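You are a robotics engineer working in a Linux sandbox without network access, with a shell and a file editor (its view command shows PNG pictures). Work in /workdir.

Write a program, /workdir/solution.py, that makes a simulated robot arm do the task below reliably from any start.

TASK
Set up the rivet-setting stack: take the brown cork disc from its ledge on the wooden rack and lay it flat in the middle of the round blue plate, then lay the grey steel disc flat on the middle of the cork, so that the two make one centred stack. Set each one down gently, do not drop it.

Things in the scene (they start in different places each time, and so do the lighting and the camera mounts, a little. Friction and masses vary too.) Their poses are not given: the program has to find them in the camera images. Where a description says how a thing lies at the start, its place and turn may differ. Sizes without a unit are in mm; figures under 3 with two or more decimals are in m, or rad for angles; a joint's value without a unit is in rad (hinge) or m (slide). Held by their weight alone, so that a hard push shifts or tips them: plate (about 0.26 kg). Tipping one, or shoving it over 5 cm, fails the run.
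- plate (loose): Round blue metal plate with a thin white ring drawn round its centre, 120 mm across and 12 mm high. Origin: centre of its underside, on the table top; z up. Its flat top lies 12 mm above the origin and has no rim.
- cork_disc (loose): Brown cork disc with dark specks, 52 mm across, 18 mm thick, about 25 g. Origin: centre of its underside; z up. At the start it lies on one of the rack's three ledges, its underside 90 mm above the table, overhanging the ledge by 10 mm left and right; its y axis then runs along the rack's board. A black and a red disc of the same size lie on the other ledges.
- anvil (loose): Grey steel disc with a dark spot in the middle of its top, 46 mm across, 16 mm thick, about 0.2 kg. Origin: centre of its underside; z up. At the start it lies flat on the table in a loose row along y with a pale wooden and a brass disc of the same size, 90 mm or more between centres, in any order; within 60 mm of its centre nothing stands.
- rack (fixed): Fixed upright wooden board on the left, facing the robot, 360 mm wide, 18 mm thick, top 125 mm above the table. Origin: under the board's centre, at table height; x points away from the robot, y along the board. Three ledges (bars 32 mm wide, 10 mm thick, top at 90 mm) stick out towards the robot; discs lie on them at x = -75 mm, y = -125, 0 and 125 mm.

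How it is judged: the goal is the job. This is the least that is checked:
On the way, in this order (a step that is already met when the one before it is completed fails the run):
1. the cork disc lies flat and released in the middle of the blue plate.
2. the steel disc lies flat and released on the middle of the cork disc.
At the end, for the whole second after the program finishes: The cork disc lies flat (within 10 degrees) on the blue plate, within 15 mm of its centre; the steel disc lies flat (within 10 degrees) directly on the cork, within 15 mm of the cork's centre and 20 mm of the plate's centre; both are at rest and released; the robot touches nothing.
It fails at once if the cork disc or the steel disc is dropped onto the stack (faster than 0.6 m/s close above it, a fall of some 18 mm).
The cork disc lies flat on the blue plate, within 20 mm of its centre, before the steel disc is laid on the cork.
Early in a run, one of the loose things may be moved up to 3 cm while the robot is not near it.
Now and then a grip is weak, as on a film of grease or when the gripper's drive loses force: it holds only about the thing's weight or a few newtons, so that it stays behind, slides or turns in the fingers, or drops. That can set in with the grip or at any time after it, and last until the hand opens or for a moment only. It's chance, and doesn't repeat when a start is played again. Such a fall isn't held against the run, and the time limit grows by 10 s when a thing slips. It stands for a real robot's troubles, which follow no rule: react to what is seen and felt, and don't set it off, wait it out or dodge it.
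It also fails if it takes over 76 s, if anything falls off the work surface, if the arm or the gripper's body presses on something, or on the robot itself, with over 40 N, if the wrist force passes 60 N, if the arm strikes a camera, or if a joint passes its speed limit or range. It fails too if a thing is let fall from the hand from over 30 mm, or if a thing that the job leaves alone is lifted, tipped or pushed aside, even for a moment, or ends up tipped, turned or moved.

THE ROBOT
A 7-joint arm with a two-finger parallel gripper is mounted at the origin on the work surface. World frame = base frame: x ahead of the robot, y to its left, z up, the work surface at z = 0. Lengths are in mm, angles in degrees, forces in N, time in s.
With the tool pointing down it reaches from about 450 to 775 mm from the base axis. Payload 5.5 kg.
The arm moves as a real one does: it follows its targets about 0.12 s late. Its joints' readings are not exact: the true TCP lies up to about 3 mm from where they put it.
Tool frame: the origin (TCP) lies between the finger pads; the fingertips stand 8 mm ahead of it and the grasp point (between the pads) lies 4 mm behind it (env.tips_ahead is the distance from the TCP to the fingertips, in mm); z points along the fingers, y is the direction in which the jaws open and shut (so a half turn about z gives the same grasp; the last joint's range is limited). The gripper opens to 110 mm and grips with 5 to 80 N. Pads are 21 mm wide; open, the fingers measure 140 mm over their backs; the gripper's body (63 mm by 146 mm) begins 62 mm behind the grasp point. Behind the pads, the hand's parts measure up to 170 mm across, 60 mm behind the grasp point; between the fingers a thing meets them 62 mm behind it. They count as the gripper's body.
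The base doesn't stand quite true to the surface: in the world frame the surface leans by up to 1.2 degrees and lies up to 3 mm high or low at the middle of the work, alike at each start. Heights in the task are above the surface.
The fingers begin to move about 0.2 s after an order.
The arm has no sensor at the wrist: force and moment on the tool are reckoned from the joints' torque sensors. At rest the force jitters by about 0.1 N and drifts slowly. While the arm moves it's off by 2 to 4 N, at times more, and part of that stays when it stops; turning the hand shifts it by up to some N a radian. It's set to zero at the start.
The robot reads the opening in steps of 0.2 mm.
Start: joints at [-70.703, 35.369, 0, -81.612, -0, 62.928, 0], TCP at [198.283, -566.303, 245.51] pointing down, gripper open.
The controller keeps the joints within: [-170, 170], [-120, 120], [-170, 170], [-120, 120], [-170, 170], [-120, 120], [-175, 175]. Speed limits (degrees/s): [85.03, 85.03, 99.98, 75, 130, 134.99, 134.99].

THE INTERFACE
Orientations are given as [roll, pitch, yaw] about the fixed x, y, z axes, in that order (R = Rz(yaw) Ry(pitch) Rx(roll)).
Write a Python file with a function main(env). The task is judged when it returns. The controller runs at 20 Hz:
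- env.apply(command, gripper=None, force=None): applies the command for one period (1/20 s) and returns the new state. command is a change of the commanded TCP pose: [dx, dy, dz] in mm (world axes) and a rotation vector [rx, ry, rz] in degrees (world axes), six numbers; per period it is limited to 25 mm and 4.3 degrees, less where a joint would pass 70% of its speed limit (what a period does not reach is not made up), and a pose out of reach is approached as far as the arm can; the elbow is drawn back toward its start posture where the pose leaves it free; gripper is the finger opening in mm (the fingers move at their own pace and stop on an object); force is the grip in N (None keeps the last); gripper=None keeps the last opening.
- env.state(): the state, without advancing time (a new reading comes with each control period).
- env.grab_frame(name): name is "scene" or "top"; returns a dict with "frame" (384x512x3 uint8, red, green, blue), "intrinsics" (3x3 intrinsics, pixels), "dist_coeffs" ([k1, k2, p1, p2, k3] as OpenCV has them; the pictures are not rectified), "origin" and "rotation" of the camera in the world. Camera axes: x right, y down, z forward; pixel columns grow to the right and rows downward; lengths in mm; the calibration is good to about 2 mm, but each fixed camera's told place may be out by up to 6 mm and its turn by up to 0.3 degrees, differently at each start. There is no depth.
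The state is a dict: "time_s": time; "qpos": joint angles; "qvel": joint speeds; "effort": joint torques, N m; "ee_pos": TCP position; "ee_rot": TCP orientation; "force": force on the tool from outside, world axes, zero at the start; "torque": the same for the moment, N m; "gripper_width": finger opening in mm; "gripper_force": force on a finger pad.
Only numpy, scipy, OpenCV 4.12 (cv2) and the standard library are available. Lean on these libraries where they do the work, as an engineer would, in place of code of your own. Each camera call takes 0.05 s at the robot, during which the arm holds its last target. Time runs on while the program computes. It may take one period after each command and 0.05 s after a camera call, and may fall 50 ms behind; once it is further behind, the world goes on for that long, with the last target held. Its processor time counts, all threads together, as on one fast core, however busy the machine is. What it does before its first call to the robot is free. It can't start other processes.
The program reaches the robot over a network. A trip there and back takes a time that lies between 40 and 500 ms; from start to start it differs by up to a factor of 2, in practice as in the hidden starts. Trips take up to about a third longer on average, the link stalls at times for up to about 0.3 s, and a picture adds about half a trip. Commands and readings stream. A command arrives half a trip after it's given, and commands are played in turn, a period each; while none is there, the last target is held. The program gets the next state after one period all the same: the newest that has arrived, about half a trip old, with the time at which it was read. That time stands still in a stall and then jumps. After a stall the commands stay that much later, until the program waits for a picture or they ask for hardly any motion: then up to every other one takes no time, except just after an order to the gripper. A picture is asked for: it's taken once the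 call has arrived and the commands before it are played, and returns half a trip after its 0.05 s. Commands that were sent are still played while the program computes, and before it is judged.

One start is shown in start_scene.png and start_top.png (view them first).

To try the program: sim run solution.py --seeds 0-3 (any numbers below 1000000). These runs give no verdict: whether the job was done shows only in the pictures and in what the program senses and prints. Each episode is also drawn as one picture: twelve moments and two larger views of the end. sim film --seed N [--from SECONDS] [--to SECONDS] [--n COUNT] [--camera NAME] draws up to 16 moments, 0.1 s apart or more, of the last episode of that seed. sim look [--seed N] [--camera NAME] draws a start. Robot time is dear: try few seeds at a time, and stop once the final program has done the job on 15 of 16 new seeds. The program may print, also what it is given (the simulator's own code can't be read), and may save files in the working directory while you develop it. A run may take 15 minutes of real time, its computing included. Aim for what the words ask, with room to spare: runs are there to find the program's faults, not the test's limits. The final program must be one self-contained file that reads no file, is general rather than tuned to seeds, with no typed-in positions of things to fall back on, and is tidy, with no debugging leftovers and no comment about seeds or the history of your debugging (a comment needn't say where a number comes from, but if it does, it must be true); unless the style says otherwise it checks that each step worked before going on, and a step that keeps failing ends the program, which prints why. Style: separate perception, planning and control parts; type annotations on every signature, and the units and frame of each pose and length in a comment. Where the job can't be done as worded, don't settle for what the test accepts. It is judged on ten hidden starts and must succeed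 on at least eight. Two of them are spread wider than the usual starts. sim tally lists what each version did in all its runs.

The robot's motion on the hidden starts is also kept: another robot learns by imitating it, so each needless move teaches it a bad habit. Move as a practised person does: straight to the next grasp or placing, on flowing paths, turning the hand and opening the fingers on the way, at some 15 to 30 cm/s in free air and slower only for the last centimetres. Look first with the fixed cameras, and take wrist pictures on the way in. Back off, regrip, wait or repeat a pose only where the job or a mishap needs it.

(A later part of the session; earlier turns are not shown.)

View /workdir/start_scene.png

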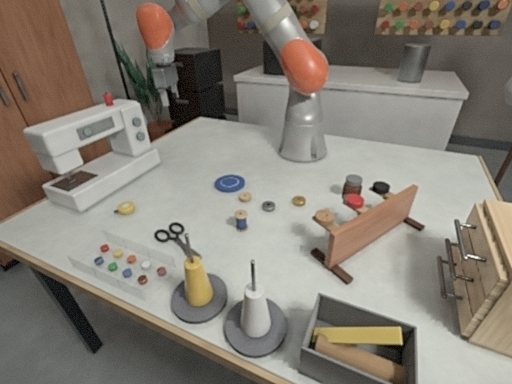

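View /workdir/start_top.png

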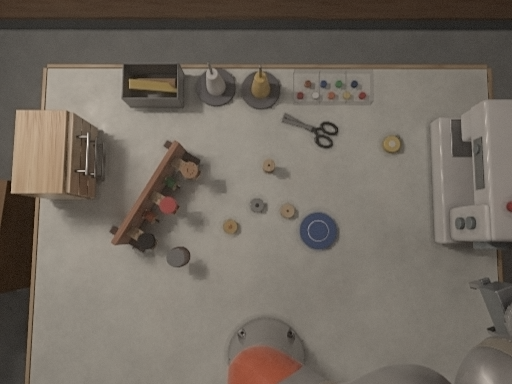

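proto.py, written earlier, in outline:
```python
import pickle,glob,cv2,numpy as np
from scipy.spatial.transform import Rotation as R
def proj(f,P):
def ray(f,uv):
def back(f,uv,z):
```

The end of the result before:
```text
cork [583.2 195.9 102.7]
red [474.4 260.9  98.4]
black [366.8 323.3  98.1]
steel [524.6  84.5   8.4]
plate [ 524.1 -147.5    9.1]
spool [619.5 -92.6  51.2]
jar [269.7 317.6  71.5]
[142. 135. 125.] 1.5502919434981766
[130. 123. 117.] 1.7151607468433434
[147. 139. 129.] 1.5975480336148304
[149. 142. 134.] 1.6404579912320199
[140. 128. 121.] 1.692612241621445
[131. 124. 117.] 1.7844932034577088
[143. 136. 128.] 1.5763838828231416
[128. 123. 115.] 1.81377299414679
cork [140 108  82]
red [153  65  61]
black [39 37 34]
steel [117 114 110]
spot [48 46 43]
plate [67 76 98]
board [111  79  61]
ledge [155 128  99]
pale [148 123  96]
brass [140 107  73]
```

```bash
cd /workdir; cat > explore.py <<'E'
import pickle, numpy as np
from scipy.spatial.transform import Rotation as R
def main(env):
    s=env.state(); L=[]; F={}
    p=np.array(s['ee_pos']); rot=R.from_euler('xyz',s['ee_rot'],degrees=True); yaw=s['ee_rot'][2]
    def step(q,y,g=None,f=None):
        nonlocal p,rot,yaw,s
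        r=R.from_euler('xyz',[180,0,y],degrees=True)
        s=env.apply(np.r_[q-p,(r*rot.inv()).as_rotvec(degrees=True)],g,f); p=np.array(q,float);rot=r;yaw=y
        L.append((p.copy(),y,g,s))
    def go(q,y,v=250,g=None):
        a=p.copy();y0=yaw;q=np.array(q,float);n=int(max(np.linalg.norm(q-a)/v,abs(y-y0)/50,.3)*1.57*20)
        for i in range(1,n+1):
            u=(1-np.cos(np.pi*i/n))/2; step(a+(q-a)*u,y0+(y-y0)*u,g)
    def wait(n,g=None,f=None):
        for i in range(n): step(p,yaw,g,f)
    def pic(n):
        F[n]=(env.grab_frame('top'),env.grab_frame('scene'),env.state())
    def touch(n,v=8):
        wait(8);f0=s['force'][2]
        while s['force'][2]-f0<4 and p[2]>-8: step(p-[0,0,v/20],yaw)
        print(n,'detect',s['time_s'],s['ee_pos'].round(1),p.round(1),(s['force']).round(1),f0)
        wait(8); print('  rest',s['ee_pos'].round(1),s['force'].round(1))
    pic('start')
    Y=180+60-180+90  # jaws along the board
    Y=60+180-0
    go([500,-200,230],150,g=80); go([583,196,150],240); wait(4); pic('hover')
    go([583,196,101],240,100); wait(4); pic('down'); wait(25,0,20); pic('closed'); print(s)
    go([583,196,160],240,150); go([524,-147,160],200); go([524,-147,55],200);wait(4); pic('over')
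    go([524,-147,30],200,80); touch('plate'); wait(15,80); go([524,-147,100],200);pic('placed')
    go([524,84,100],180); go([524,84,50],180);wait(4);pic('hover2'); go([524,84,14],180,80); wait(25,0,30); pic('closed2'); print(s)
    go([524,84,90],180,150);go([524,-147,90],180);wait(4);pic('over2');go([524,-147,48],180,80);touch('stack');wait(15,80);go([524,-147,120],180);pic('placed2')
    wait(1,20)
    for x,y in ((450,-280),(640,-300),(670,20),(440,120)):
        go([p[0],p[1],110],180);go([x,y,110],180);go([x,y,20],180);touch('table')
    go([p[0],p[1],110],180)
    pickle.dump((L,F),open('data/explore.pkl','wb'))
E
sim run explore.py --seeds 1
```

```text
seed 1: stopped at 35.51 s: the force at the wrist passed 60 N (35.51 s)
  peaks (forces smoothed over 0.04 s; joint_speed as a share of its limit): {'wrist_N': 60.31, 'joint_speed': 0.36}
  printed:
    {'time_s': 9.9417, 'qpos': array([ 13.90097965,  48.52253529,   7.26606537, -82.7898551 ,
            -7.19686688,  49.14048551, -36.54919011]), 'qvel': array([ 1.75531490e+00, -1.63647221e-01, -2.71553441e+00,  2.02906180e-03,
            2.64888517e+00, -1.74256942e-01, -1.80497032e+00]), 'effort': array([ -4.82426733, -65.93061398,  -2.28867   ,  19.96856772,
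            -2.03753244,   0.29763481,  -0.6845313 ]), 'ee_pos': array([583.00010965, 195.99632149, 100.99862537]), 'ee_rot': array([-1.79999808e+02,  9.35968427e-04, -1.20000462e+02]), 'force': array([-1.45020772,  9.78964222,  1.33254788]), 'torque': array([ 0.16861021,  0.1047305 , -0.66847001]), 'gripper_force': 19.995355010032654, 'gripper_width': 51.546}
    plate detect 16.7 [ 524.  -147.    24.5] [ 524. -147.   22.] [-0.9  7.3  3.9] -0.8259737254665338
      rest [ 524.6 -147.2   23. ] [-8.1 10.7 44.5]
    {'time_s': 23.675, 'qpos': array([ 10.43610007,  49.94287209,  -1.78187257, -98.5240979 ,
             2.60577325,  31.57370674,   7.06844942]), 'qvel': array([-0.43580925, -0.0013293 ,  0.60208868,  0.02644608, -0.82512329,
            0.0051545 ,  0.6594886 ]), 'effort': array([ -2.51248382, -60.02875065,  -4.14400688,  12.43244192,
            -1.45359092,   0.39329692,  -0.63162315]), 'ee_pos': array([523.99082851,  84.0056715 ,  14.00234272]), 'ee_rot': array([ 1.79999830e+02, -6.25763877e-04, -1.79999759e+02]), 'force': array([2.13004378, 6.96568082, 1.20300662]), 'torque': array([ 0.23357302,  0.0288098 , -0.61940196]), 'gripper_force': 30.000253915786743, 'gripper_width': 45.254000000000005}
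    stack detect 29.325 [ 524.  -147.    45.3] [ 524.  -147.    42.8] [-1.7  7.7 18.1] -2.61048655842852
      rest [ 524.7 -147.1   44. ] [-6.   9.9 52.3]
    table detect 35.3917 [ 450.  -280.    11.5] [ 450.  -280.     8.8] [-4.8 10.1 29.3] -0.13923482552116323
seed 1 drawn, picture: /workdir/pics/film_9_1.png
1 run
```

View /workdir/pics/film_9_1.png

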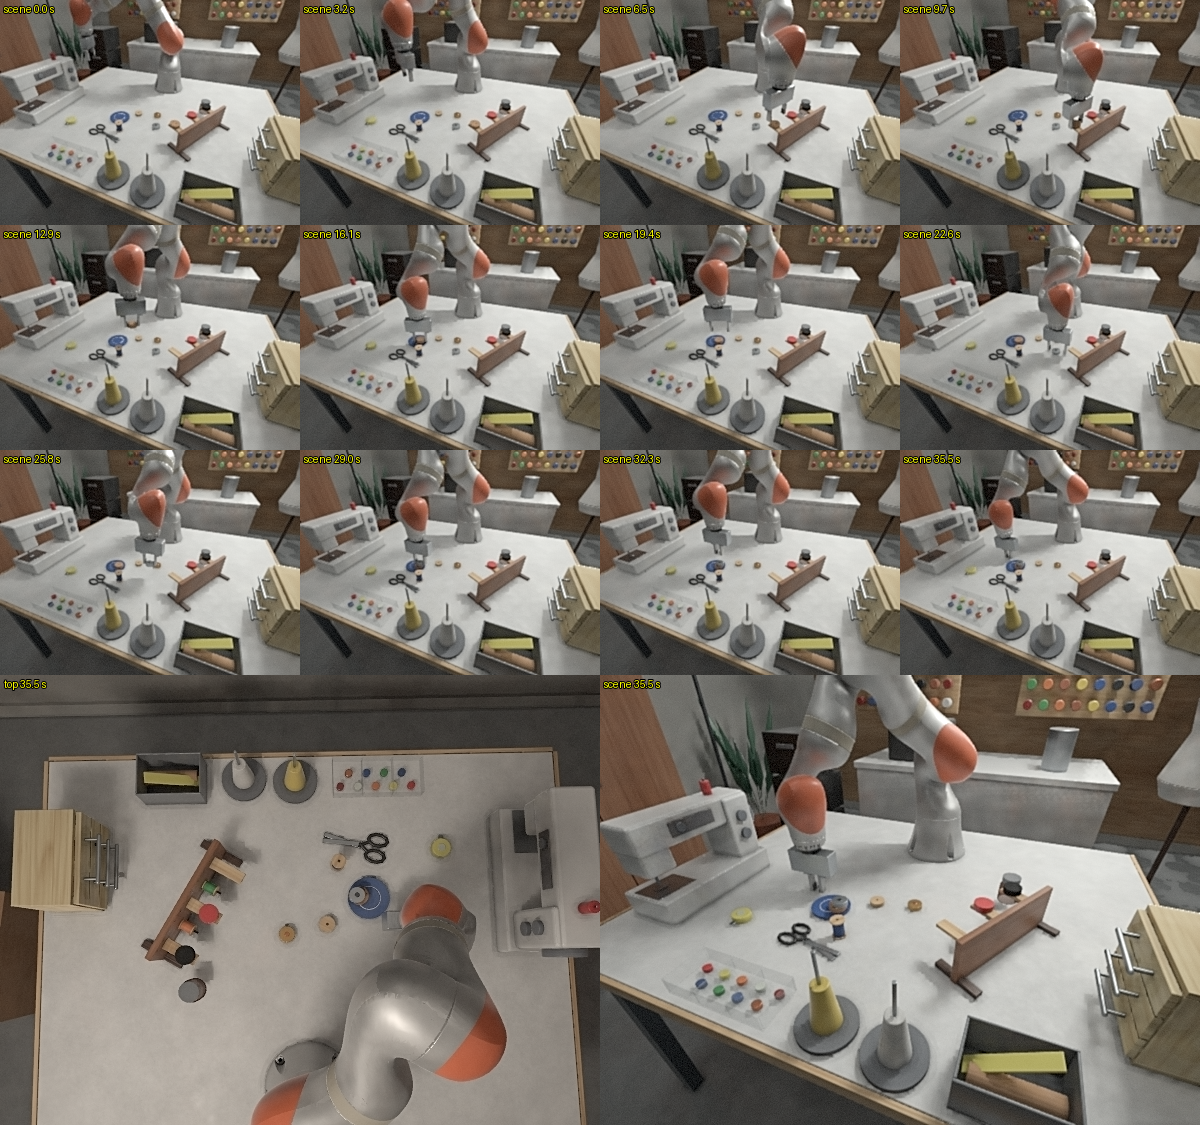

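```bash
cd /workdir; python3 - <<'E'
s=open('explore.py').read()
a=s.index("    pic('start')")
s=s[:a]+'''    pic('start')
    go([500,-200,230],150,g=80); pic('mid'); go([583,196,150],240); wait(4); pic('hover')
    go([583,196,103],240,100); wait(4); pic('down'); wait(25,0,20); pic('closed')
    go([583,196,160],240,150); go([530,-165,160],200); go([530,-165,55],200);wait(4); pic('over')
    wait(1,0,6);go([530,-165,31],200,80); touch('plate',10); wait(15,80); go([530,-165,100],200);pic('placed')
    go([524,84,100],180); go([524,84,50],180);wait(4);pic('hover2'); go([524,84,14],180,80); wait(25,0,30); pic('closed2')
    go([524,84,90],180,150);go([530,-165,90],180);wait(4);pic('over2');wait(1,0,8);go([530,-165,50],180,80);touch('stack',10);wait(15,80);go([530,-165,120],180);pic('placed2')
    wait(1,20)
    pickle.dump((L,F),open('data/explore.pkl','wb'))
    for x,y,z in ((450,-280,14.5),(640,-310,16),(680,20,15),(470,30,14),(480,190,13)):
        go([p[0],p[1],75],180);go([x,y,75],180);go([x,y,z],180,150);touch('table',2)
    go([p[0],p[1],75],180)
'''
open('explore.py','w').write(s)
E
sed -i 's/(480,190,13)/(400,170,13.5)/' explore.py
sim run explore.py --seeds 1
cat > v2.py <<'E'
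import pickle,cv2,numpy as np
from proto import *
L,F=pickle.load(open('data/explore.pkl','rb'))
ims=[]
for n,(t,f,s) in F.items():
    if n in('start','mid'): continue
    uv=proj(f,s['ee_pos']); u,v=uv.round().astype(int)
    im=cv2.resize(f['frame'][v-50:v+30,u-40:u+40,::-1],None,fx=7,fy=7,interpolation=cv2.INTER_CUBIC)
    Rm=R.from_euler('xyz',s['ee_rot'],degrees=True).as_matrix(); w=s['gripper_width']/2
    for P in [(a,b,c) for a in(-10.5,10.5) for b in (-w,w) for c in (8,)]+[(a,b,-66) for a in(-31.5,31.5) for b in (-73,73)]:
        q=(proj(f,s['ee_pos']+Rm@np.array(P))-[u-40,v-50]+.5)*7-.5
        cv2.circle(im,tuple(q.round().astype(int)),2,(0,255,0),-1)
    cv2.putText(im,n,(5,20),0,.7,(0,0,255),2); ims.append(im)
cv2.imwrite('pics/a.png',np.vstack([np.hstack(ims[i:i+3]) for i in (0,3,6)]))
ims=[F[n][0]['frame'][...,::-1] for n in ('start','mid','hover','closed','over','placed','hover2','over2','placed2')]
cv2.imwrite('pics/b.png',np.vstack([np.hstack(ims[i:i+3]) for i in (0,3,6)]))
E
python3 v2.py
```

View /workdir/pics/a.png

View /workdir/pics/b.png

```text
seed 1: ran (60.92 s)
  peaks (forces smoothed over 0.04 s; joint_speed as a share of its limit): {'wrist_N': 43.07, 'joint_speed': 0.68}
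  printed:
    plate detect 17.2667 [ 530.  -165.    26.6] [ 530. -165.   23.] [-0.3  8.4  6.4] 0.17813445452162918
      rest [ 530.2 -165.    23.4] [-2.  10.  16.8]
    stack detect 29.7333 [ 530.1 -165.    49.8] [ 530.  -165.    46.5] [-1.7  7.3 15.8] 7.0314850446614985
      rest [ 530.3 -165.    47. ] [ 0.3  7.2 16.2]
    table detect 36.1083 [ 450.  -280.    11.7] [ 450. -280.   11.] [-0.3  6.5  8.1] 1.268239882654718
      rest [ 450.  -280.1   11.5] [-6.4 10.5 31.3]
    table detect 40.9583 [ 640.  -310.    13.1] [ 640.  -310.    12.4] [0.9 7.9 5. ] -0.6076181985145185
      rest [ 640.  -310.    12.9] [-4.  10.6 17.5]
    table detect 47.2083 [680.  20.  11.] [680.   20.   10.3] [-0.6  5.2  7.5] -0.35170456387926113
      rest [680.   20.   10.9] [-6.4  5.4 21. ]
    table detect 52.8667 [470.   30.    9.6] [470.  30.   9.] [0.3 6.4 9.2] 1.1425251301477033
      rest [470.   30.    9.5] [-6.3  6.8 36.8]
    table detect 58.5083 [400.  170.    8.5] [400.  170.    7.8] [0.7 7.9 7.1] -0.4405151345508176
      rest [400.  170.    8.3] [-5.5  5.5 42.8]
seed 1 drawn, picture: /workdir/pics/film_10_1.png
1 run
```

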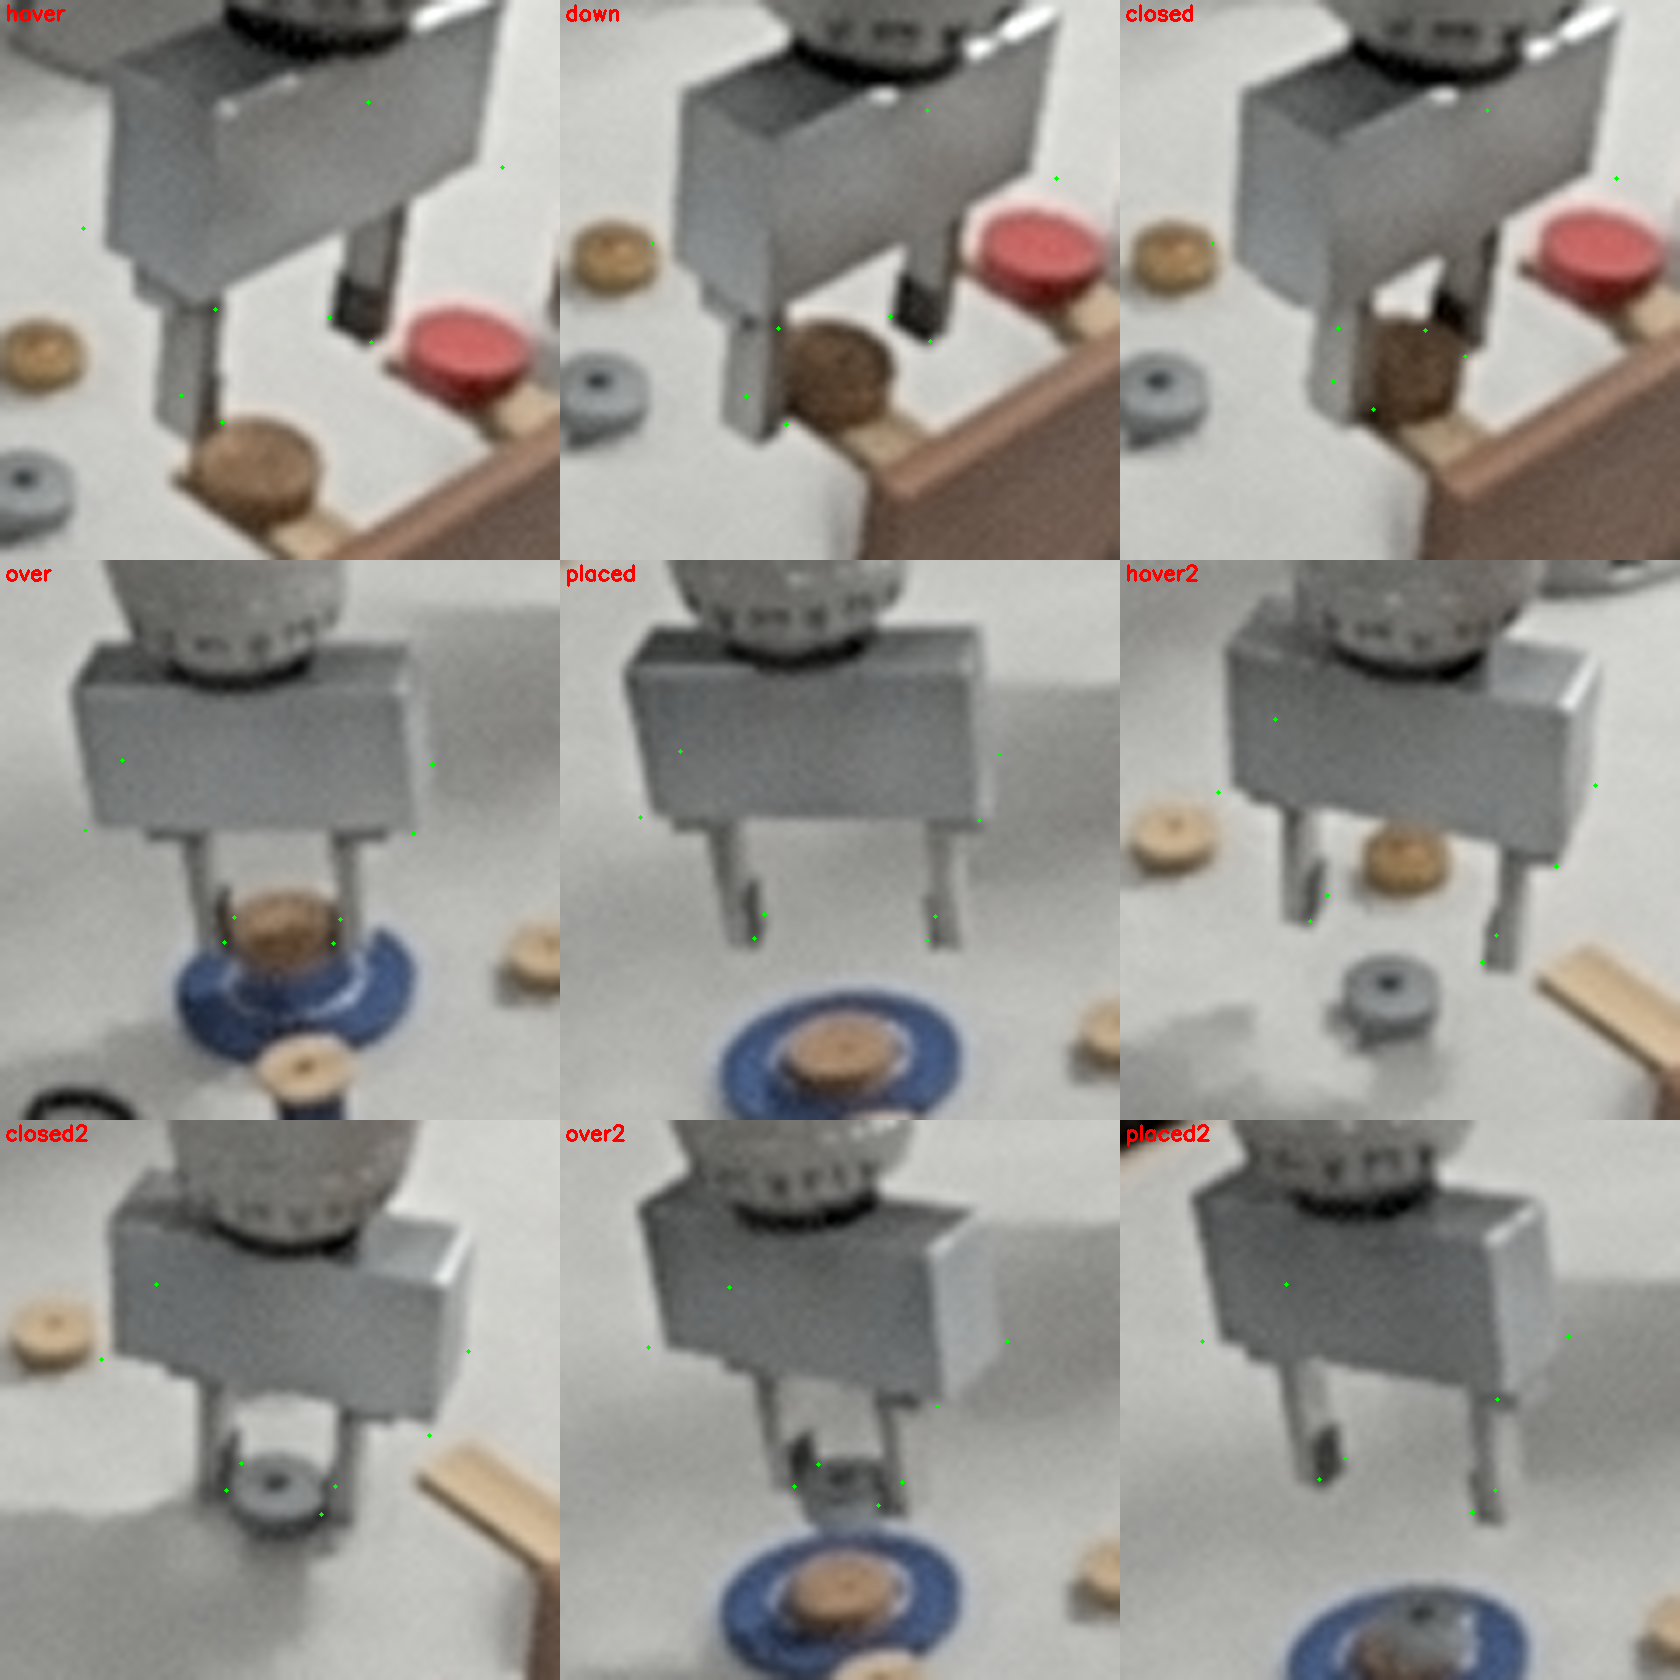

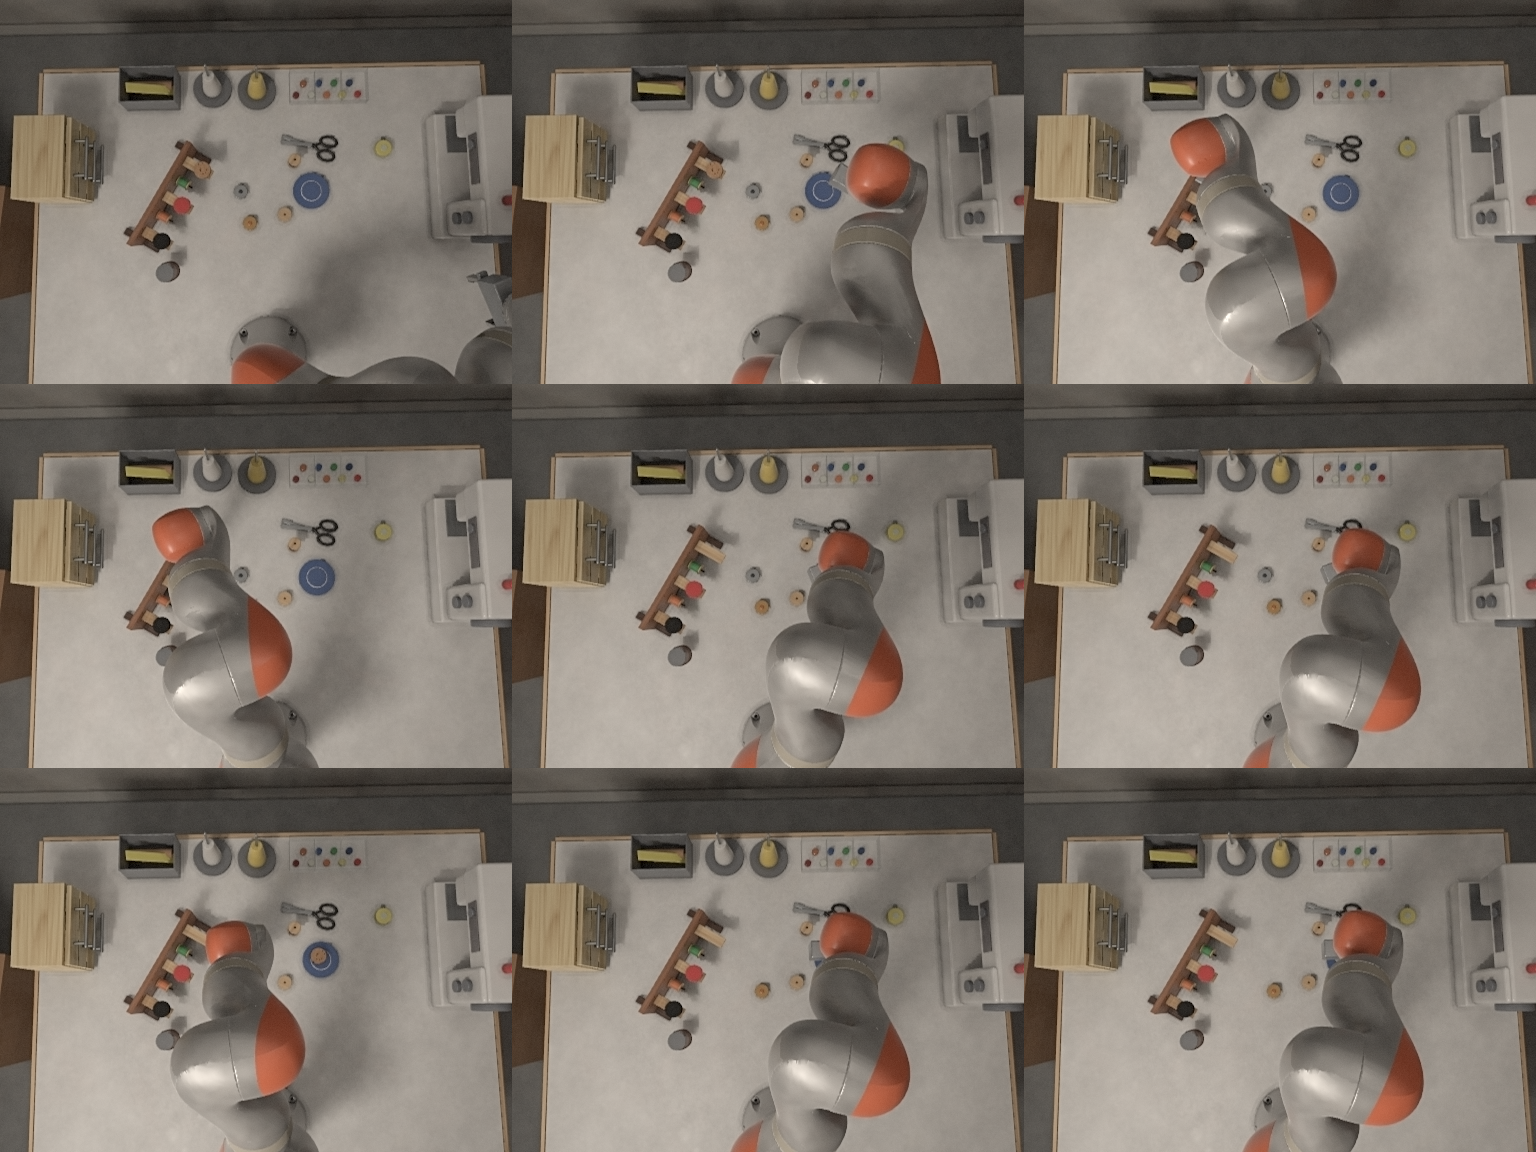

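```bash
cd /workdir; cat > v3.py <<'E'
import pickle,numpy as np
np.set_printoptions(suppress=True,precision=1,linewidth=200)
L,F=pickle.load(open('data/explore.pkl','rb'))
lim=np.array([85,85,100,75,130,135,135])
for i,(p,y,g,s) in enumerate(L):
    t=s['time_s']
    if 5.7<t<9.7 or 16<t<19 or 22.5<t<25.5 or 28.5<t<30.3 or i%10==0: print(f"{t:.2f}",p,g,s['ee_pos']-p,s['force'],round(s['gripper_width'],1),round(s['gripper_force'],1),round((abs(s['qvel'])/lim).max(),2))
for n in F: print(n,F[n][2]['time_s'],F[n][2]['ee_pos'])
P=np.array([[450,-280,3.85],[640,-310,5.25],[680,20,3.2],[470,30,1.75],[400,170,.6]])
A=np.c_[np.ones(5),P[:,:2]];c=np.linalg.lstsq(A,P[:,2],rcond=None)[0];print(list(c),A@c-P[:,2])
E
python3 v3.py
```

```text
0.55 [ 198.5 -566.   245.5] 80 [-0.2 -0.3  0. ] [-0.  -0.   0.2] 110.6 0.0 0.0
1.03 [ 223.4 -535.8  244.2] 80 [-21.1 -25.5   1. ] [-0.6 -0.7  1.3] 83.2 0.0 0.08
1.56 [ 283.2 -463.2  241.1] 80 [-40.6 -49.5   2.1] [0.9 1.  0.4] 80.1 0.0 0.2
2.08 [ 361.2 -368.5  237.1] 80 [-47.2 -57.8   2.5] [ 1.   0.4 -1. ] 80.1 0.0 0.24
2.57 [ 435.9 -277.9  233.3] 80 [-44.  -53.9   2.3] [ 2.2  1.7 -0.5] 80.1 0.0 0.26
3.08 [ 486.5 -216.4  230.7] 80 [-27.4 -33.5   1.4] [0.8 2.8 0.4] 80.1 0.0 0.18
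4.22 [ 500.3 -198.8  229.7] None [-0.3 -1.2  0.3] [ 1.5  4.7 -2. ] 80.1 0.0 0.0
4.72 [ 509.1 -156.8  221.3] None [ -6.8 -32.7   6.6] [ 1.7  3.2 -0.5] 80.1 0.0 0.08
5.22 [527.8 -67.4 203.2] None [-13.1 -63.2  12.7] [2.7 5.  0.1] 80.1 0.0 0.16
5.72 [550.7  42.1 181.1] None [-15.1 -73.2  14.8] [2.  6.5 0.8] 80.1 0.0 0.22
5.77 [553.   52.8 178.9] None [-15.5 -74.8  15.1] [1.4 5.6 0.1] 80.1 0.0 0.23
5.83 [555.2  63.4 176.8] None [-14.6 -70.6  14.3] [1.8 7.3 0.1] 80.1 0.0 0.23
5.88 [557.4  73.8 174.7] None [-14.8 -71.8  14.4] [ 1.2  7.7 -0.2] 80.1 0.0 0.23
5.92 [559.5  83.9 172.6] None [-14.6 -70.8  14.3] [ 0.5  8.3 -0.2] 80.1 0.0 0.23
5.97 [561.6  93.8 170.7] None [-14.4 -69.7  14.1] [-0.8  6.7 -0. ] 80.1 0.0 0.23
6.04 [563.6 103.3 168.7] None [-13.4 -64.7  13.1] [2.1 7.4 0.1] 80.1 0.0 0.23
6.07 [565.5 112.6 166.9] None [-14.1 -68.5  13.9] [ 2.1  8.  -0.1] 80.1 0.0 0.23
6.12 [567.4 121.5 165.1] None [-13.8 -66.7  13.5] [ 0.1  7.  -0.3] 80.1 0.0 0.23
6.18 [569.2 129.9 163.3] None [-12.6 -61.2  12.4] [ 0.2  7.5 -0.7] 80.1 0.0 0.22
6.22 [570.8 138.  161.7] None [-12.5 -60.7  12.3] [ 0.3  8.7 -0.3] 80.1 0.0 0.22
6.28 [572.4 145.6 160.2] None [-12.  -58.3  11.8] [-0.   7.7 -1.2] 80.1 0.0 0.21
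6.33 [573.9 152.8 158.7] None [-11.5 -55.7  11.3] [-0.   8.9 -0.2] 80.1 0.0 0.21
6.38 [575.3 159.5 157.4] None [-10.9 -53.   10.7] [-0.7  7.9 -0.4] 80.1 0.0 0.2
6.43 [576.6 165.7 156.1] None [-10.  -48.6   9.8] [ 0.5  9.6 -0.9] 80.1 0.0 0.2
6.48 [577.8 171.3 155. ] None [ -9.4 -45.6   9.2] [ 1.4  8.  -0.7] 80.1 0.0 0.19
6.53 [578.9 176.4 154. ] None [ -8.8 -42.4   8.6] [ 0.2  9.4 -0.4] 80.1 0.0 0.18
6.58 [579.8 180.9 153. ] None [ -8.3 -40.4   8.3] [ 0.2  9.5 -0.5] 80.1 0.0 0.18
6.62 [580.7 184.9 152.2] None [ -7.6 -36.9   7.5] [0.  8.6 1.2] 80.1 0.0 0.17
6.68 [581.4 188.3 151.6] None [ -6.7 -32.2   6.5] [-1.4  9.1 -0.1] 80.1 0.0 0.16
6.73 [582. 191. 151.] None [ -5.9 -28.6   5.8] [-0.8  8.8 -0.5] 80.1 0.0 0.15
6.77 [582.4 193.2 150.6] None [ -5.6 -26.8   5.4] [-0.7  8.5  0.6] 80.1 0.0 0.14
6.82 [582.7 194.8 150.3] None [ -4.7 -22.8   4.6] [-0.7 10.6 -0.5] 80.1 0.0 0.13
6.88 [582.9 195.7 150.1] None [ -3.8 -18.    3.6] [-0.8  9.4 -0.2] 80.1 0.0 0.12
6.93 [583. 196. 150.] None [ -2.8 -13.3   2.7] [ 0.3  9.7 -0. ] 80.1 0.0 0.11
6.98 [583. 196. 150.] None [-2.  -9.7  2. ] [-0.   9.5  0.5] 80.1 0.0 0.1
7.03 [583. 196. 150.] None [-1.4 -6.6  1.3] [-0.6  8.7 -0.8] 80.1 0.0 0.09
7.08 [583. 196. 150.] None [-0.9 -4.2  0.8] [-1.4  8.2 -0.4] 80.1 0.0 0.08
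7.13 [583. 196. 150.] None [-0.5 -2.3  0.5] [-2.2  8.7  0.6] 80.1 0.0 0.07
7.87 [583.  196.  149.4] None [-0.  -0.   0.6] [-2.3  8.2  0.5] 80.1 0.0 0.0
7.92 [583.  196.  147.7] None [-0.  -0.   2.3] [-2.4  8.2  0.3] 80.1 0.0 0.0
7.97 [583.  196.  144.9] None [-0.  -0.   5.1] [-2.1  8.1  0.4] 80.1 0.0 0.0
8.02 [583.  196.  141.2] None [-0.   0.   8.8] [-2.3  8.1  0.6] 80.1 0.0 0.0
8.07 [583.  196.  136.7] None [ 0.  -0.  13.2] [-2.4  8.4  0.8] 80.1 0.0 0.02
8.11 [583.  196.  131.7] None [ 0.  -0.  17.9] [-2.3  8.3  0.7] 80.1 0.0 0.02
8.15 [583.  196.  126.5] None [ 0.   0.  22.8] [-2.1  9.   1.7] 80.1 0.0 0.03
8.20 [583.  196.  121.3] None [ 0.1  0.  26.9] [-1.7  9.1  1.7] 80.1 0.0 0.05
8.23 [583.  196.  116.3] None [ 0.1  0.  30.5] [-1.9 10.1  1.3] 80.1 0.0 0.06
8.30 [583.  196.  111.8] None [ 0.1  0.  31.1] [-1.8  8.2  1.9] 80.1 0.0 0.06
8.36 [583.  196.  108.1] None [ 0.1  0.  30.2] [-2.1  7.9  1.3] 80.1 0.0 0.08
8.40 [583.  196.  105.3] None [ 0.1  0.  29.2] [-1.6  9.9  0.8] 80.1 0.0 0.09
8.43 [583.  196.  103.6] None [ 0.1  0.  27.7] [-1.6  9.6 -0.8] 80.1 0.0 0.09
8.48 [583. 196. 103.] None [ 0.1  0.  23.2] [-1.1  9.4  1.4] 80.1 0.0 0.1
8.57 [583. 196. 103.] None [ 0.  0. 15.] [-1.7  8.8  0.3] 80.1 0.0 0.09
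8.62 [583. 196. 103.] None [-0.   0.  10.5] [-2.1 10.  -0.4] 80.1 0.0 0.08
8.67 [583. 196. 103.] None [-0.1 -0.   6.7] [-1.9  9.  -0.1] 80.1 0.0 0.07
8.72 [583. 196. 103.] None [-0.1 -0.   3.7] [-2.   9.4 -0.6] 80.1 0.0 0.05
9.42 [583. 196. 103.] 0 [ 0. -0.  0.] [-1.9  9.8  1.1] 80.1 0.0 0.0
9.47 [583. 196. 103.] 0 [-0. -0. -0.] [-1.9  9.7  1.2] 80.1 0.0 0.0
9.51 [583. 196. 103.] 0 [ 0. -0.  0.] [-2.   9.8  1. ] 80.1 0.0 0.0
9.56 [583. 196. 103.] 0 [-0.  0. -0.] [-1.8  9.7  1.2] 80.1 0.0 0.0
9.62 [583. 196. 103.] 0 [ 0.  -0.1 -0. ] [-1.9  9.9  1.2] 80.1 0.0 0.02
9.67 [583. 196. 103.] 0 [ 0. -0. -0.] [-1.8  9.9  1.1] 80.1 0.0 0.03
10.02 [583. 196. 103.] 0 [ 0. -0.  0.] [-2.   9.9  1.1] 51.5 20.0 0.03
10.57 [583. 196. 103.] 0 [-0.  0.  0.] [-2.   9.7  1.1] 51.5 20.0 0.03
11.74 [583.  196.  155.5] None [ -0.1  -0.1 -40.3] [-0.7  9.8 -2.9] 51.5 20.0 0.13
12.23 [579.  168.6 160. ] None [ 3.8 25.3 -0.2] [-1.9 10.7  0. ] 51.5 20.0 0.04
12.76 [564.7  71.3 160. ] None [ 9.7 65.7 -0. ] [-2.6 10.4  0.3] 51.5 20.0 0.18
13.25 [546.6 -52.1 160. ] None [11.6 77.5  0. ] [ 1.9 11.   0.7] 51.5 20.0 0.24
13.74 [ 533.1 -143.9  160. ] None [ 8.  53.2 -0. ] [ 1.1  8.2 -0. ] 51.5 20.0 0.21
14.26 [ 530.  -165.   146.8] None [ 0.7  4.9 13.2] [ 1.3  7.3 -0. ] 51.5 20.0 0.07
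14.74 [ 530. -165.   55.] None [ 0.3 -0.1 53.8] [1.7 7.3 0.3] 51.5 20.0 0.28
15.92 [ 530.  -165.    40.9] None [ 0.   0.  14.1] [1.1 6.6 0.5] 51.8 6.0 0.01
16.02 [ 530.  -165.    33.8] None [ 0.1 -0.  19.9] [0.4 6.2 2.3] 51.8 6.0 0.04
16.07 [ 530.  -165.    31.7] None [ 0.1 -0.  20. ] [0.5 6.5 1.7] 51.8 6.0 0.06
16.10 [ 530. -165.   31.] None [ 0.1 -0.  18.9] [1.3 6.  2. ] 51.8 6.0 0.08
16.16 [ 530. -165.   31.] None [ 0.1 -0.  14.9] [1.3 7.  0.3] 51.8 6.0 0.1
16.21 [ 530. -165.   31.] None [ 0.1 -0.  11.1] [1.1 7.1 0.7] 51.8 6.0 0.1
16.25 [ 530. -165.   31.] None [ 0. -0.  8.] [ 0.7  7.8 -0. ] 51.8 6.0 0.09
16.31 [ 530. -165.   31.] None [-0.   0.   4.2] [ 1.4  8.2 -1.1] 51.8 6.0 0.07
16.38 [ 530. -165.   31.] None [-0.1  0.   1.5] [ 1.2  6.3 -0.5] 51.8 6.0 0.03
16.42 [ 530. -165.   31.] None [-0.1  0.   0.7] [1.3 6.7 0. ] 51.8 6.0 0.02
16.47 [ 530. -165.   31.] None [-0.1  0.   0.3] [1.2 6.9 0.2] 51.8 6.0 0.01
16.52 [ 530. -165.   31.] None [-0.   0.   0.1] [1.  7.  0.2] 51.8 6.0 0.01
16.57 [ 530.  -165.    30.5] None [-0.   0.   0.5] [0.9 7.  0.4] 51.8 6.0 0.01
16.60 [ 530. -165.   30.] None [-0. -0.  1.] [1.  7.1 0.3] 51.8 6.0 0.01
16.65 [ 530.  -165.    29.5] None [-0.  -0.   1.5] [1.1 7.2 0.5] 51.8 6.0 0.01
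16.72 [ 530. -165.   29.] None [-0. -0.  2.] [1.  7.3 0.6] 51.8 6.0 0.01
16.76 [ 530.  -165.    28.5] None [-0.   0.   2.5] [0.9 7.  0.5] 51.8 6.0 0.01
16.80 [ 530. -165.   28.] None [0.  0.  2.9] [0.7 6.9 0.7] 51.8 6.0 0.01
16.85 [ 530.  -165.    27.5] None [ 0.  -0.   3.2] [0.8 7.6 0.8] 51.8 6.0 0.01
16.92 [ 530. -165.   27.] None [ 0.  -0.   3.1] [0.8 7.2 0.4] 51.8 6.0 0.01
16.98 [ 530.  -165.    26.5] None [ 0.  -0.   3.1] [0.5 7.1 0.2] 51.8 6.0 0.01
17.02 [ 530. -165.   26.] None [-0.  -0.   3.1] [0.5 6.9 0.5] 51.8 6.0 0.01
17.06 [ 530.  -165.    25.5] None [-0.  -0.   3.2] [0.7 7.  0.9] 51.8 6.0 0.01
17.08 [ 530. -165.   25.] None [-0.  -0.   3.5] [0.9 7.  0.6] 51.8 6.0 0.01
17.16 [ 530.  -165.    24.5] None [-0.   0.   3.2] [0.7 7.8 1.2] 51.8 6.0 0.01
17.22 [ 530. -165.   24.] None [-0.  -0.   3.1] [0.6 8.2 0.9] 51.8 6.0 0.01
17.25 [ 530.  -165.    23.5] None [-0.  -0.   3.3] [0.8 8.2 0.7] 51.8 6.0 0.01
17.27 [ 530. -165.   23.] None [-0.  -0.   3.6] [-0.3  8.4  6.4] 51.8 6.0 0.01
17.38 [ 530. -165.   23.] None [ 0.1 -0.   2.7] [0.1 8.7 8.1] 51.8 6.0 0.01
17.41 [ 530. -165.   23.] None [ 0.1 -0.   2.4] [-0.   8.6  9.1] 51.8 6.0 0.01
17.47 [ 530. -165.   23.] None [ 0.2 -0.   1.9] [0.7 8.9 9.3] 51.8 6.0 0.01
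17.52 [ 530. -165.   23.] None [ 0.2 -0.   1.4] [ 0.6  8.4 10.1] 51.8 6.0 0.01
17.52 [ 530. -165.   23.] None [ 0.2 -0.   1.4] [ 0.6  8.4 10.1] 51.8 6.0 0.01
17.62 [ 530. -165.   23.] None [ 0.2 -0.   0.5] [0.8 9.1 7.2] 51.8 6.0 0.01
17.66 [ 530. -165.   23.] None [ 0.2 -0.   0.4] [-1.6  9.8 15.6] 51.8 10.2 0.01
17.71 [ 530. -165.   23.] None [ 0.2 -0.   0.4] [-2.  10.  16.8] 51.8 10.7 0.01
17.77 [ 530. -165.   23.] 80 [ 0.2 -0.   0.4] [-2.3 10.1 17.3] 51.8 10.9 0.01
17.82 [ 530. -165.   23.] 80 [ 0.2 -0.   0.4] [-2.3 10.2 17.3] 51.8 11.0 0.01
17.84 [ 530. -165.   23.] 80 [ 0.2 -0.   0.4] [-2.3 10.4 17.4] 51.8 11.0 0.01
17.88 [ 530. -165.   23.] 80 [ 0.2 -0.   0.4] [-2.2 10.2 17.7] 51.8 11.0 0.01
17.94 [ 530. -165.   23.] 80 [ 0.2 -0.   0.4] [-2.3 10.3 17.7] 51.8 11.0 0.0
18.02 [ 530. -165.   23.] 80 [ 0.2 -0.   0.4] [-2.2 10.3 17.5] 51.8 11.0 0.01
18.06 [ 530. -165.   23.] 80 [ 0.2 -0.   0.4] [-2.1 10.3 17.7] 51.8 11.0 0.01
18.11 [ 530. -165.   23.] 80 [ 0.2 -0.   0.4] [-2.2 10.4 17.6] 51.8 11.0 0.0
18.16 [ 530. -165.   23.] 80 [0.3 0.  0.4] [-0.4 11.4 16.6] 56.6 8.0 0.01
18.21 [ 530. -165.   23.] 80 [0.4 0.  0.4] [ 0.2 10.  16.5] 70.2 8.0 0.0
18.27 [ 530. -165.   23.] 80 [0.5 0.  0.4] [-0.2 10.5 17.2] 77.0 8.3 0.0
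18.32 [ 530. -165.   23.] 80 [0.5 0.  0.5] [-0.4 10.6 17.7] 79.1 8.4 0.0
18.36 [ 530. -165.   23.] 80 [0.5 0.  0.5] [-0.4 10.9 17.6] 79.6 8.4 0.0
18.38 [ 530. -165.   23.] 80 [0.5 0.  0.5] [-0.5 11.  17.7] 79.6 8.5 0.0
18.48 [ 530. -165.   23.] 80 [0.5 0.  0.5] [-0.4 10.7 17.8] 79.9 8.5 0.0
18.49 [ 530.  -165.    25.3] None [ 0.5  0.  -1.9] [-0.5 10.8 17.8] 79.9 8.5 0.0
18.54 [ 530. -165.   32.] None [ 0.5  0.  -8.6] [-0.3 10.9 17.7] 79.9 8.5 0.0
18.62 [ 530.  -165.    42.2] None [  0.5   0.  -18.8] [-0.2 10.9 17.6] 79.9 8.5 0.0
18.66 [ 530.  -165.    54.8] None [  0.5   0.  -31.4] [-0.4 10.8 17.8] 79.9 8.5 0.0
18.72 [ 530.  -165.    68.2] None [  0.5   0.  -44.7] [-0.1 10.7 17. ] 79.9 8.2 0.0
18.77 [ 530.  -165.    80.8] None [  0.2   0.  -56.8] [ 1.2  7.5 -2.5] 80.1 0.0 0.03
18.82 [ 530. -165.   91.] None [ -0.1   0.1 -65.1] [ 1.   7.4 -3.1] 80.1 0.0 0.09
18.86 [ 530.  -165.    97.7] None [ -0.3   0.1 -67.7] [ 1.5  6.9 -2.9] 80.1 0.0 0.16
18.88 [ 530. -165.  100.] None [ -0.3   0.  -66.5] [ 1.3  6.3 -3.5] 80.1 0.0 0.21
20.08 [ 528.6 -106.4  100. ] None [  1.1 -46.3   0. ] [ 0.5  5.  -0.2] 80.1 0.0 0.13
20.57 [525.7  14.3 100. ] None [  2. -73.   0.] [ 1.4  5.2 -0.4] 80.1 0.0 0.35
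21.05 [524.   83.4 100. ] None [  1.  -35.4   0. ] [ 2.1  5.4 -0.3] 80.1 0.0 0.24
21.58 [524.  84.  50.] None [ 0.3 -0.  35.9] [3.5 6.1 1.9] 80.1 0.0 0.18
22.52 [524.   84.   48.2] None [ 0.  -0.   1.8] [1.3 5.6 0.3] 80.1 0.0 0.0
22.58 [524.   84.   46.1] None [-0.  -0.   3.9] [1.3 5.6 0.3] 80.1 0.0 0.0
22.63 [524.   84.   43.2] None [ 0.  -0.   6.8] [1.3 5.7 0.4] 80.1 0.0 0.0
22.68 [524.   84.   39.8] None [ 0.   0.  10.1] [1.5 5.9 0.6] 80.1 0.0 0.0
22.73 [524.  84.  36.] None [ 0.   0.  13.6] [1.7 5.6 0.5] 80.1 0.0 0.01
22.78 [524.  84.  32.] None [ 0.1  0.  16.8] [2.4 5.5 1.6] 80.1 0.0 0.03
22.82 [524.  84.  28.] None [ 0.1  0.  19.6] [2.5 5.5 1.6] 80.1 0.0 0.05
22.88 [524.   84.   24.2] None [ 0.1  0.  20.8] [2.8 7.  2.1] 80.1 0.0 0.07
22.93 [524.   84.   20.8] None [ 0.1  0.  21.4] [2.9 7.1 1.8] 80.1 0.0 0.08
22.98 [524.   84.   17.9] None [ 0.1  0.  20.8] [1.6 5.9 1. ] 80.1 0.0 0.1
23.02 [524.   84.   15.8] None [ 0.1 -0.  19.9] [1.2 7.3 1.2] 80.1 0.0 0.1
23.06 [524.   84.   14.5] None [ 0.1 -0.  18.6] [1.3 7.6 1.4] 80.1 0.0 0.1
23.11 [524.  84.  14.] None [ 0.  -0.  15.2] [2.1 6.2 0.9] 80.1 0.0 0.1
23.18 [524.  84.  14.] 0 [ 0.  -0.   9.7] [2.  6.9 0.1] 80.1 0.0 0.09
23.22 [524.  84.  14.] 0 [-0.  -0.   7.6] [ 4.2  5.6 -1.3] 80.1 0.0 0.08
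23.27 [524.  84.  14.] 0 [-0.1 -0.   5.3] [ 3.2  6.  -0. ] 80.1 0.0 0.06
23.32 [524.  84.  14.] 0 [-0.  -0.   3.1] [ 2.   5.6 -0. ] 80.1 0.0 0.05
23.38 [524.  84.  14.] 0 [-0.1 -0.   1.6] [2.3 5.3 0.2] 80.1 0.0 0.03
23.43 [524.  84.  14.] 0 [-0.1 -0.   0.7] [ 2.8  6.  -0. ] 80.1 0.0 0.02
23.48 [524.  84.  14.] 0 [-0.1 -0.   0.3] [2.7 6.4 0.5] 80.1 0.0 0.01
23.52 [524.  84.  14.] 0 [-0.  -0.   0.1] [2.6 6.4 0.7] 80.1 0.0 0.01
23.57 [524.  84.  14.] 0 [-0. -0.  0.] [2.8 6.5 0.5] 77.0 0.0 0.01
23.62 [524.  84.  14.] 0 [-0. -0.  0.] [2.7 6.4 0.8] 62.9 0.0 0.01
23.68 [524.  84.  14.] 0 [-0.  -0.1  0. ] [ 2.8 15.6 -0. ] 45.5 32.8 0.01
23.73 [524.  84.  14.] 0 [-0. -0. -0.] [2.8 6.7 0.2] 45.3 30.0 0.01
23.77 [524.  84.  14.] 0 [-0. -0.  0.] [2.9 6.5 0.3] 45.3 30.0 0.01
23.81 [524.  84.  14.] 0 [-0.  0.  0.] [2.8 6.5 0.4] 45.3 30.0 0.01
23.88 [524.  84.  14.] 0 [-0. -0.  0.] [2.8 6.6 0.5] 45.3 30.0 0.01
23.93 [524.  84.  14.] 0 [-0.  0.  0.] [2.8 6.5 0.2] 45.3 30.0 0.01
23.97 [524.  84.  14.] 0 [-0.  0.  0.] [2.9 6.7 0.5] 45.3 30.0 0.01
24.02 [524.  84.  14.] 0 [-0.  0.  0.] [2.9 6.6 0.2] 45.3 30.0 0.01
24.07 [524.  84.  14.] 0 [-0.  0.  0.] [2.7 6.5 0.4] 45.3 30.0 0.01
24.14 [524.  84.  14.] 0 [-0.  0.  0.] [2.8 6.7 0.2] 45.3 30.0 0.01
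24.18 [524.  84.  14.] 0 [-0. -0.  0.] [2.8 6.5 0.6] 45.3 30.0 0.01
24.23 [524.  84.  14.] 0 [-0.  0. -0.] [2.8 6.5 0.4] 45.3 30.0 0.01
24.28 [524.  84.  14.] 0 [-0.  0.  0.] [2.7 6.5 0.4] 45.3 30.0 0.01
24.33 [524.  84.  14.] 0 [-0.  0. -0.] [2.8 6.6 0.4] 45.3 30.0 0.01
24.38 [524.  84.  14.] 0 [-0.  0.  0.] [2.8 6.5 0.5] 45.3 30.0 0.01
25.08 [524.   84.   14.8] None [-0.  -0.  -0.8] [3.2 5.9 0.5] 45.3 30.0 0.0
25.13 [524.   84.   17.3] None [ 0.  -0.  -3.3] [2.7 6.  0.5] 45.3 30.0 0.0
25.18 [524.   84.   21.3] None [ 0.  -0.  -7.3] [3.1 5.8 0.5] 45.3 30.0 0.0
25.23 [524.   84.   26.6] None [ -0.   -0.  -12.6] [2.8 5.7 0.5] 45.3 30.0 0.0
25.28 [524.  84.  33.] None [ -0.1  -0.  -18.9] [ 3.3  6.3 -2.6] 45.3 30.0 0.01
25.33 [524.   84.   40.3] None [ -0.1  -0.  -25.5] [ 3.   6.3 -3.7] 45.3 30.0 0.03
25.38 [524.  84.  48.] None [ -0.2  -0.  -31.5] [ 2.1  5.8 -4.6] 45.3 30.0 0.07
25.42 [524.  84.  56.] None [ -0.2  -0.  -37.6] [ 1.9  5.7 -4. ] 45.3 30.0 0.09
25.49 [524.   84.   63.7] None [ -0.2  -0.  -39.3] [ 2.6  6.2 -4.8] 45.3 30.0 0.13
25.89 [524.1  81.5  90. ] None [  0.    2.5 -11.3] [ 0.7  6.4 -2.4] 45.3 30.0 0.14
26.37 [526.    2.7  90. ] None [-1.4 59.1 -0.1] [ 1.7  8.3 -2.7] 45.3 30.0 0.19
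26.80 [ 528.8 -116.7   90. ] None [-2.  89.6 -0.1] [ 2.4  5.9 -2. ] 45.3 30.0 0.28
27.38 [ 530. -165.   90.] None [-0.7 31.8 -0.1] [ 2.   7.1 -3.5] 45.3 30.0 0.2
28.51 [ 530.  -165.    76.2] None [-0.   0.  13.7] [ 2.6  7.  -1.5] 45.7 8.0 0.0
28.57 [ 530.  -165.    72.1] None [-0.   0.  17.4] [ 2.5  6.8 -1.4] 45.7 8.0 0.01
28.64 [ 530.  -165.    67.9] None [ 0. -0. 20.] [ 3.2  6.4 -4.4] 45.5 8.0 0.04
28.67 [ 530.  -165.    63.8] None [-0.   0.  23.1] [ 2.5  6.  -1.7] 45.5 8.0 0.05
28.73 [ 530. -165.   60.] None [ 0.   0.  23.7] [ 2.5  6.8 -2.2] 45.5 8.0 0.07
28.79 [ 530.  -165.    56.6] None [ 0.   0.  23.4] [ 3.1  5.3 -1.2] 45.5 8.0 0.08
28.84 [ 530.  -165.    53.8] None [ 0.   0.  22.5] [ 1.9  6.7 -2.6] 45.5 8.0 0.09
28.88 [ 530.  -165.    51.7] None [-0.   0.  21.4] [ 2.6  6.9 -2.7] 45.5 8.0 0.1
28.93 [ 530.  -165.    50.4] None [-0.   0.  19.3] [ 2.5  6.9 -3.5] 45.5 8.0 0.1
28.98 [ 530. -165.   50.] None [-0.1  0.  15. ] [ 3.   6.3 -2.2] 45.5 8.0 0.1
29.03 [ 530. -165.   50.] None [-0.1  0.  11.3] [ 2.8  6.9 -2. ] 45.5 8.0 0.09
29.07 [ 530. -165.   50.] None [-0.1  0.   8.4] [ 2.9  6.8 -1.9] 45.5 8.0 0.08
29.13 [ 530. -165.   50.] None [-0.1  0.   5. ] [ 3.1  7.4 -3.3] 45.5 8.0 0.06
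29.18 [ 530. -165.   50.] None [-0.1  0.   3.1] [ 2.9  6.9 -3.3] 45.5 8.0 0.05
29.23 [ 530. -165.   50.] None [-0.2  0.   1.4] [ 2.4  6.6 -2.9] 45.5 8.0 0.03
29.28 [ 530. -165.   50.] None [-0.2  0.   0.5] [ 2.2  6.6 -2.5] 45.5 8.0 0.01
29.33 [ 530. -165.   50.] None [-0.1  0.   0.2] [0.3 6.7 5.7] 45.5 8.0 0.0
29.38 [ 530. -165.   50.] None [-0.  -0.   0.2] [0.2 6.7 7. ] 45.5 8.0 0.0
29.43 [ 530.  -165.    49.5] None [ 0.  -0.   0.7] [0.2 6.8 7. ] 45.5 8.0 0.0
29.48 [ 530. -165.   49.] None [ 0.  -0.1  1.2] [-0.   6.7  7.1] 45.5 8.0 0.0
29.53 [ 530.  -165.    48.5] None [ 0.1 -0.1  1.7] [0.4 6.5 7.3] 45.5 8.0 0.0
29.59 [ 530. -165.   48.] None [ 0.1 -0.1  2.2] [0.2 6.4 7.3] 45.5 8.0 0.0
29.63 [ 530.  -165.    47.5] None [ 0.1 -0.1  2.7] [0.2 6.5 7.8] 45.5 8.0 0.0
29.68 [ 530. -165.   47.] None [ 0.1 -0.1  3. ] [0.5 7.4 8.3] 45.5 8.0 0.01
29.73 [ 530.  -165.    46.5] None [ 0.1 -0.   3.3] [-1.7  7.3 15.8] 45.5 8.0 0.01
29.78 [ 530.  -165.    46.5] None [ 0.2 -0.   2.9] [-1.1  7.3 15.5] 45.7 8.0 0.01
29.82 [ 530.  -165.    46.5] None [ 0.2 -0.   2.6] [-0.7  7.2 15.9] 45.7 8.0 0.01
29.83 [ 530.  -165.    46.5] None [ 0.2 -0.   2.5] [-0.7  7.5 15.4] 45.7 8.0 0.01
29.93 [ 530.  -165.    46.5] None [ 0.3 -0.   1.5] [ 0.3  7.1 15.3] 45.7 8.0 0.01
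29.99 [ 530.  -165.    46.5] None [ 0.3 -0.   1. ] [ 0.5  7.7 15.7] 45.7 8.0 0.01
30.02 [ 530.  -165.    46.5] None [ 0.3 -0.   0.8] [ 0.7  6.9 14.8] 45.7 8.0 0.01
30.07 [ 530.  -165.    46.5] None [ 0.3 -0.   0.6] [ 0.2  7.2 16. ] 45.7 8.0 0.0
30.12 [ 530.  -165.    46.5] None [ 0.3 -0.   0.5] [ 0.3  7.2 16.2] 45.7 8.0 0.0
30.18 [ 530.  -165.    46.5] 80 [ 0.4 -0.   0.4] [-0.2  7.4 17.2] 45.7 8.0 0.0
30.23 [ 530.  -165.    46.5] 80 [ 0.3 -0.   0.4] [-0.2  7.1 17.4] 45.7 8.0 0.0
30.28 [ 530.  -165.    46.5] 80 [ 0.4 -0.   0.4] [-0.3  7.2 17.4] 45.7 8.0 0.0
30.52 [ 530.  -165.    46.5] 80 [ 0.4 -0.   0.4] [-0.2  7.5 17.4] 45.7 8.0 0.0
31.03 [ 530.  -165.    64.9] None [ -0.   -0.  -18.4] [1.5 6.2 0.4] 80.1 0.0 0.0
start 0.4833 [ 198.3 -566.3  245.5]
mid 4.1333 [ 500. -200.  230.]
hover 7.8167 [583. 196. 150.]
down 9.35 [583. 196. 103.]
closed 11.3 [583. 196. 103.]
over 15.625 [ 530. -165.   55.]
placed 19.5917 [ 530. -165.  100.]
hover2 22.4333 [524.  84.  50.]
closed2 25.0333 [524.  84.  14.]
over2 28.1667 [ 529.9 -165.    89.9]
placed2 31.9917 [ 530. -165.  120.]
[np.float64(-0.7470249062367019), np.float64(0.0060136977458197976), np.float64(-0.006780979681673634)] [ 0.  -0.   0.   0.1 -0.1]
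```

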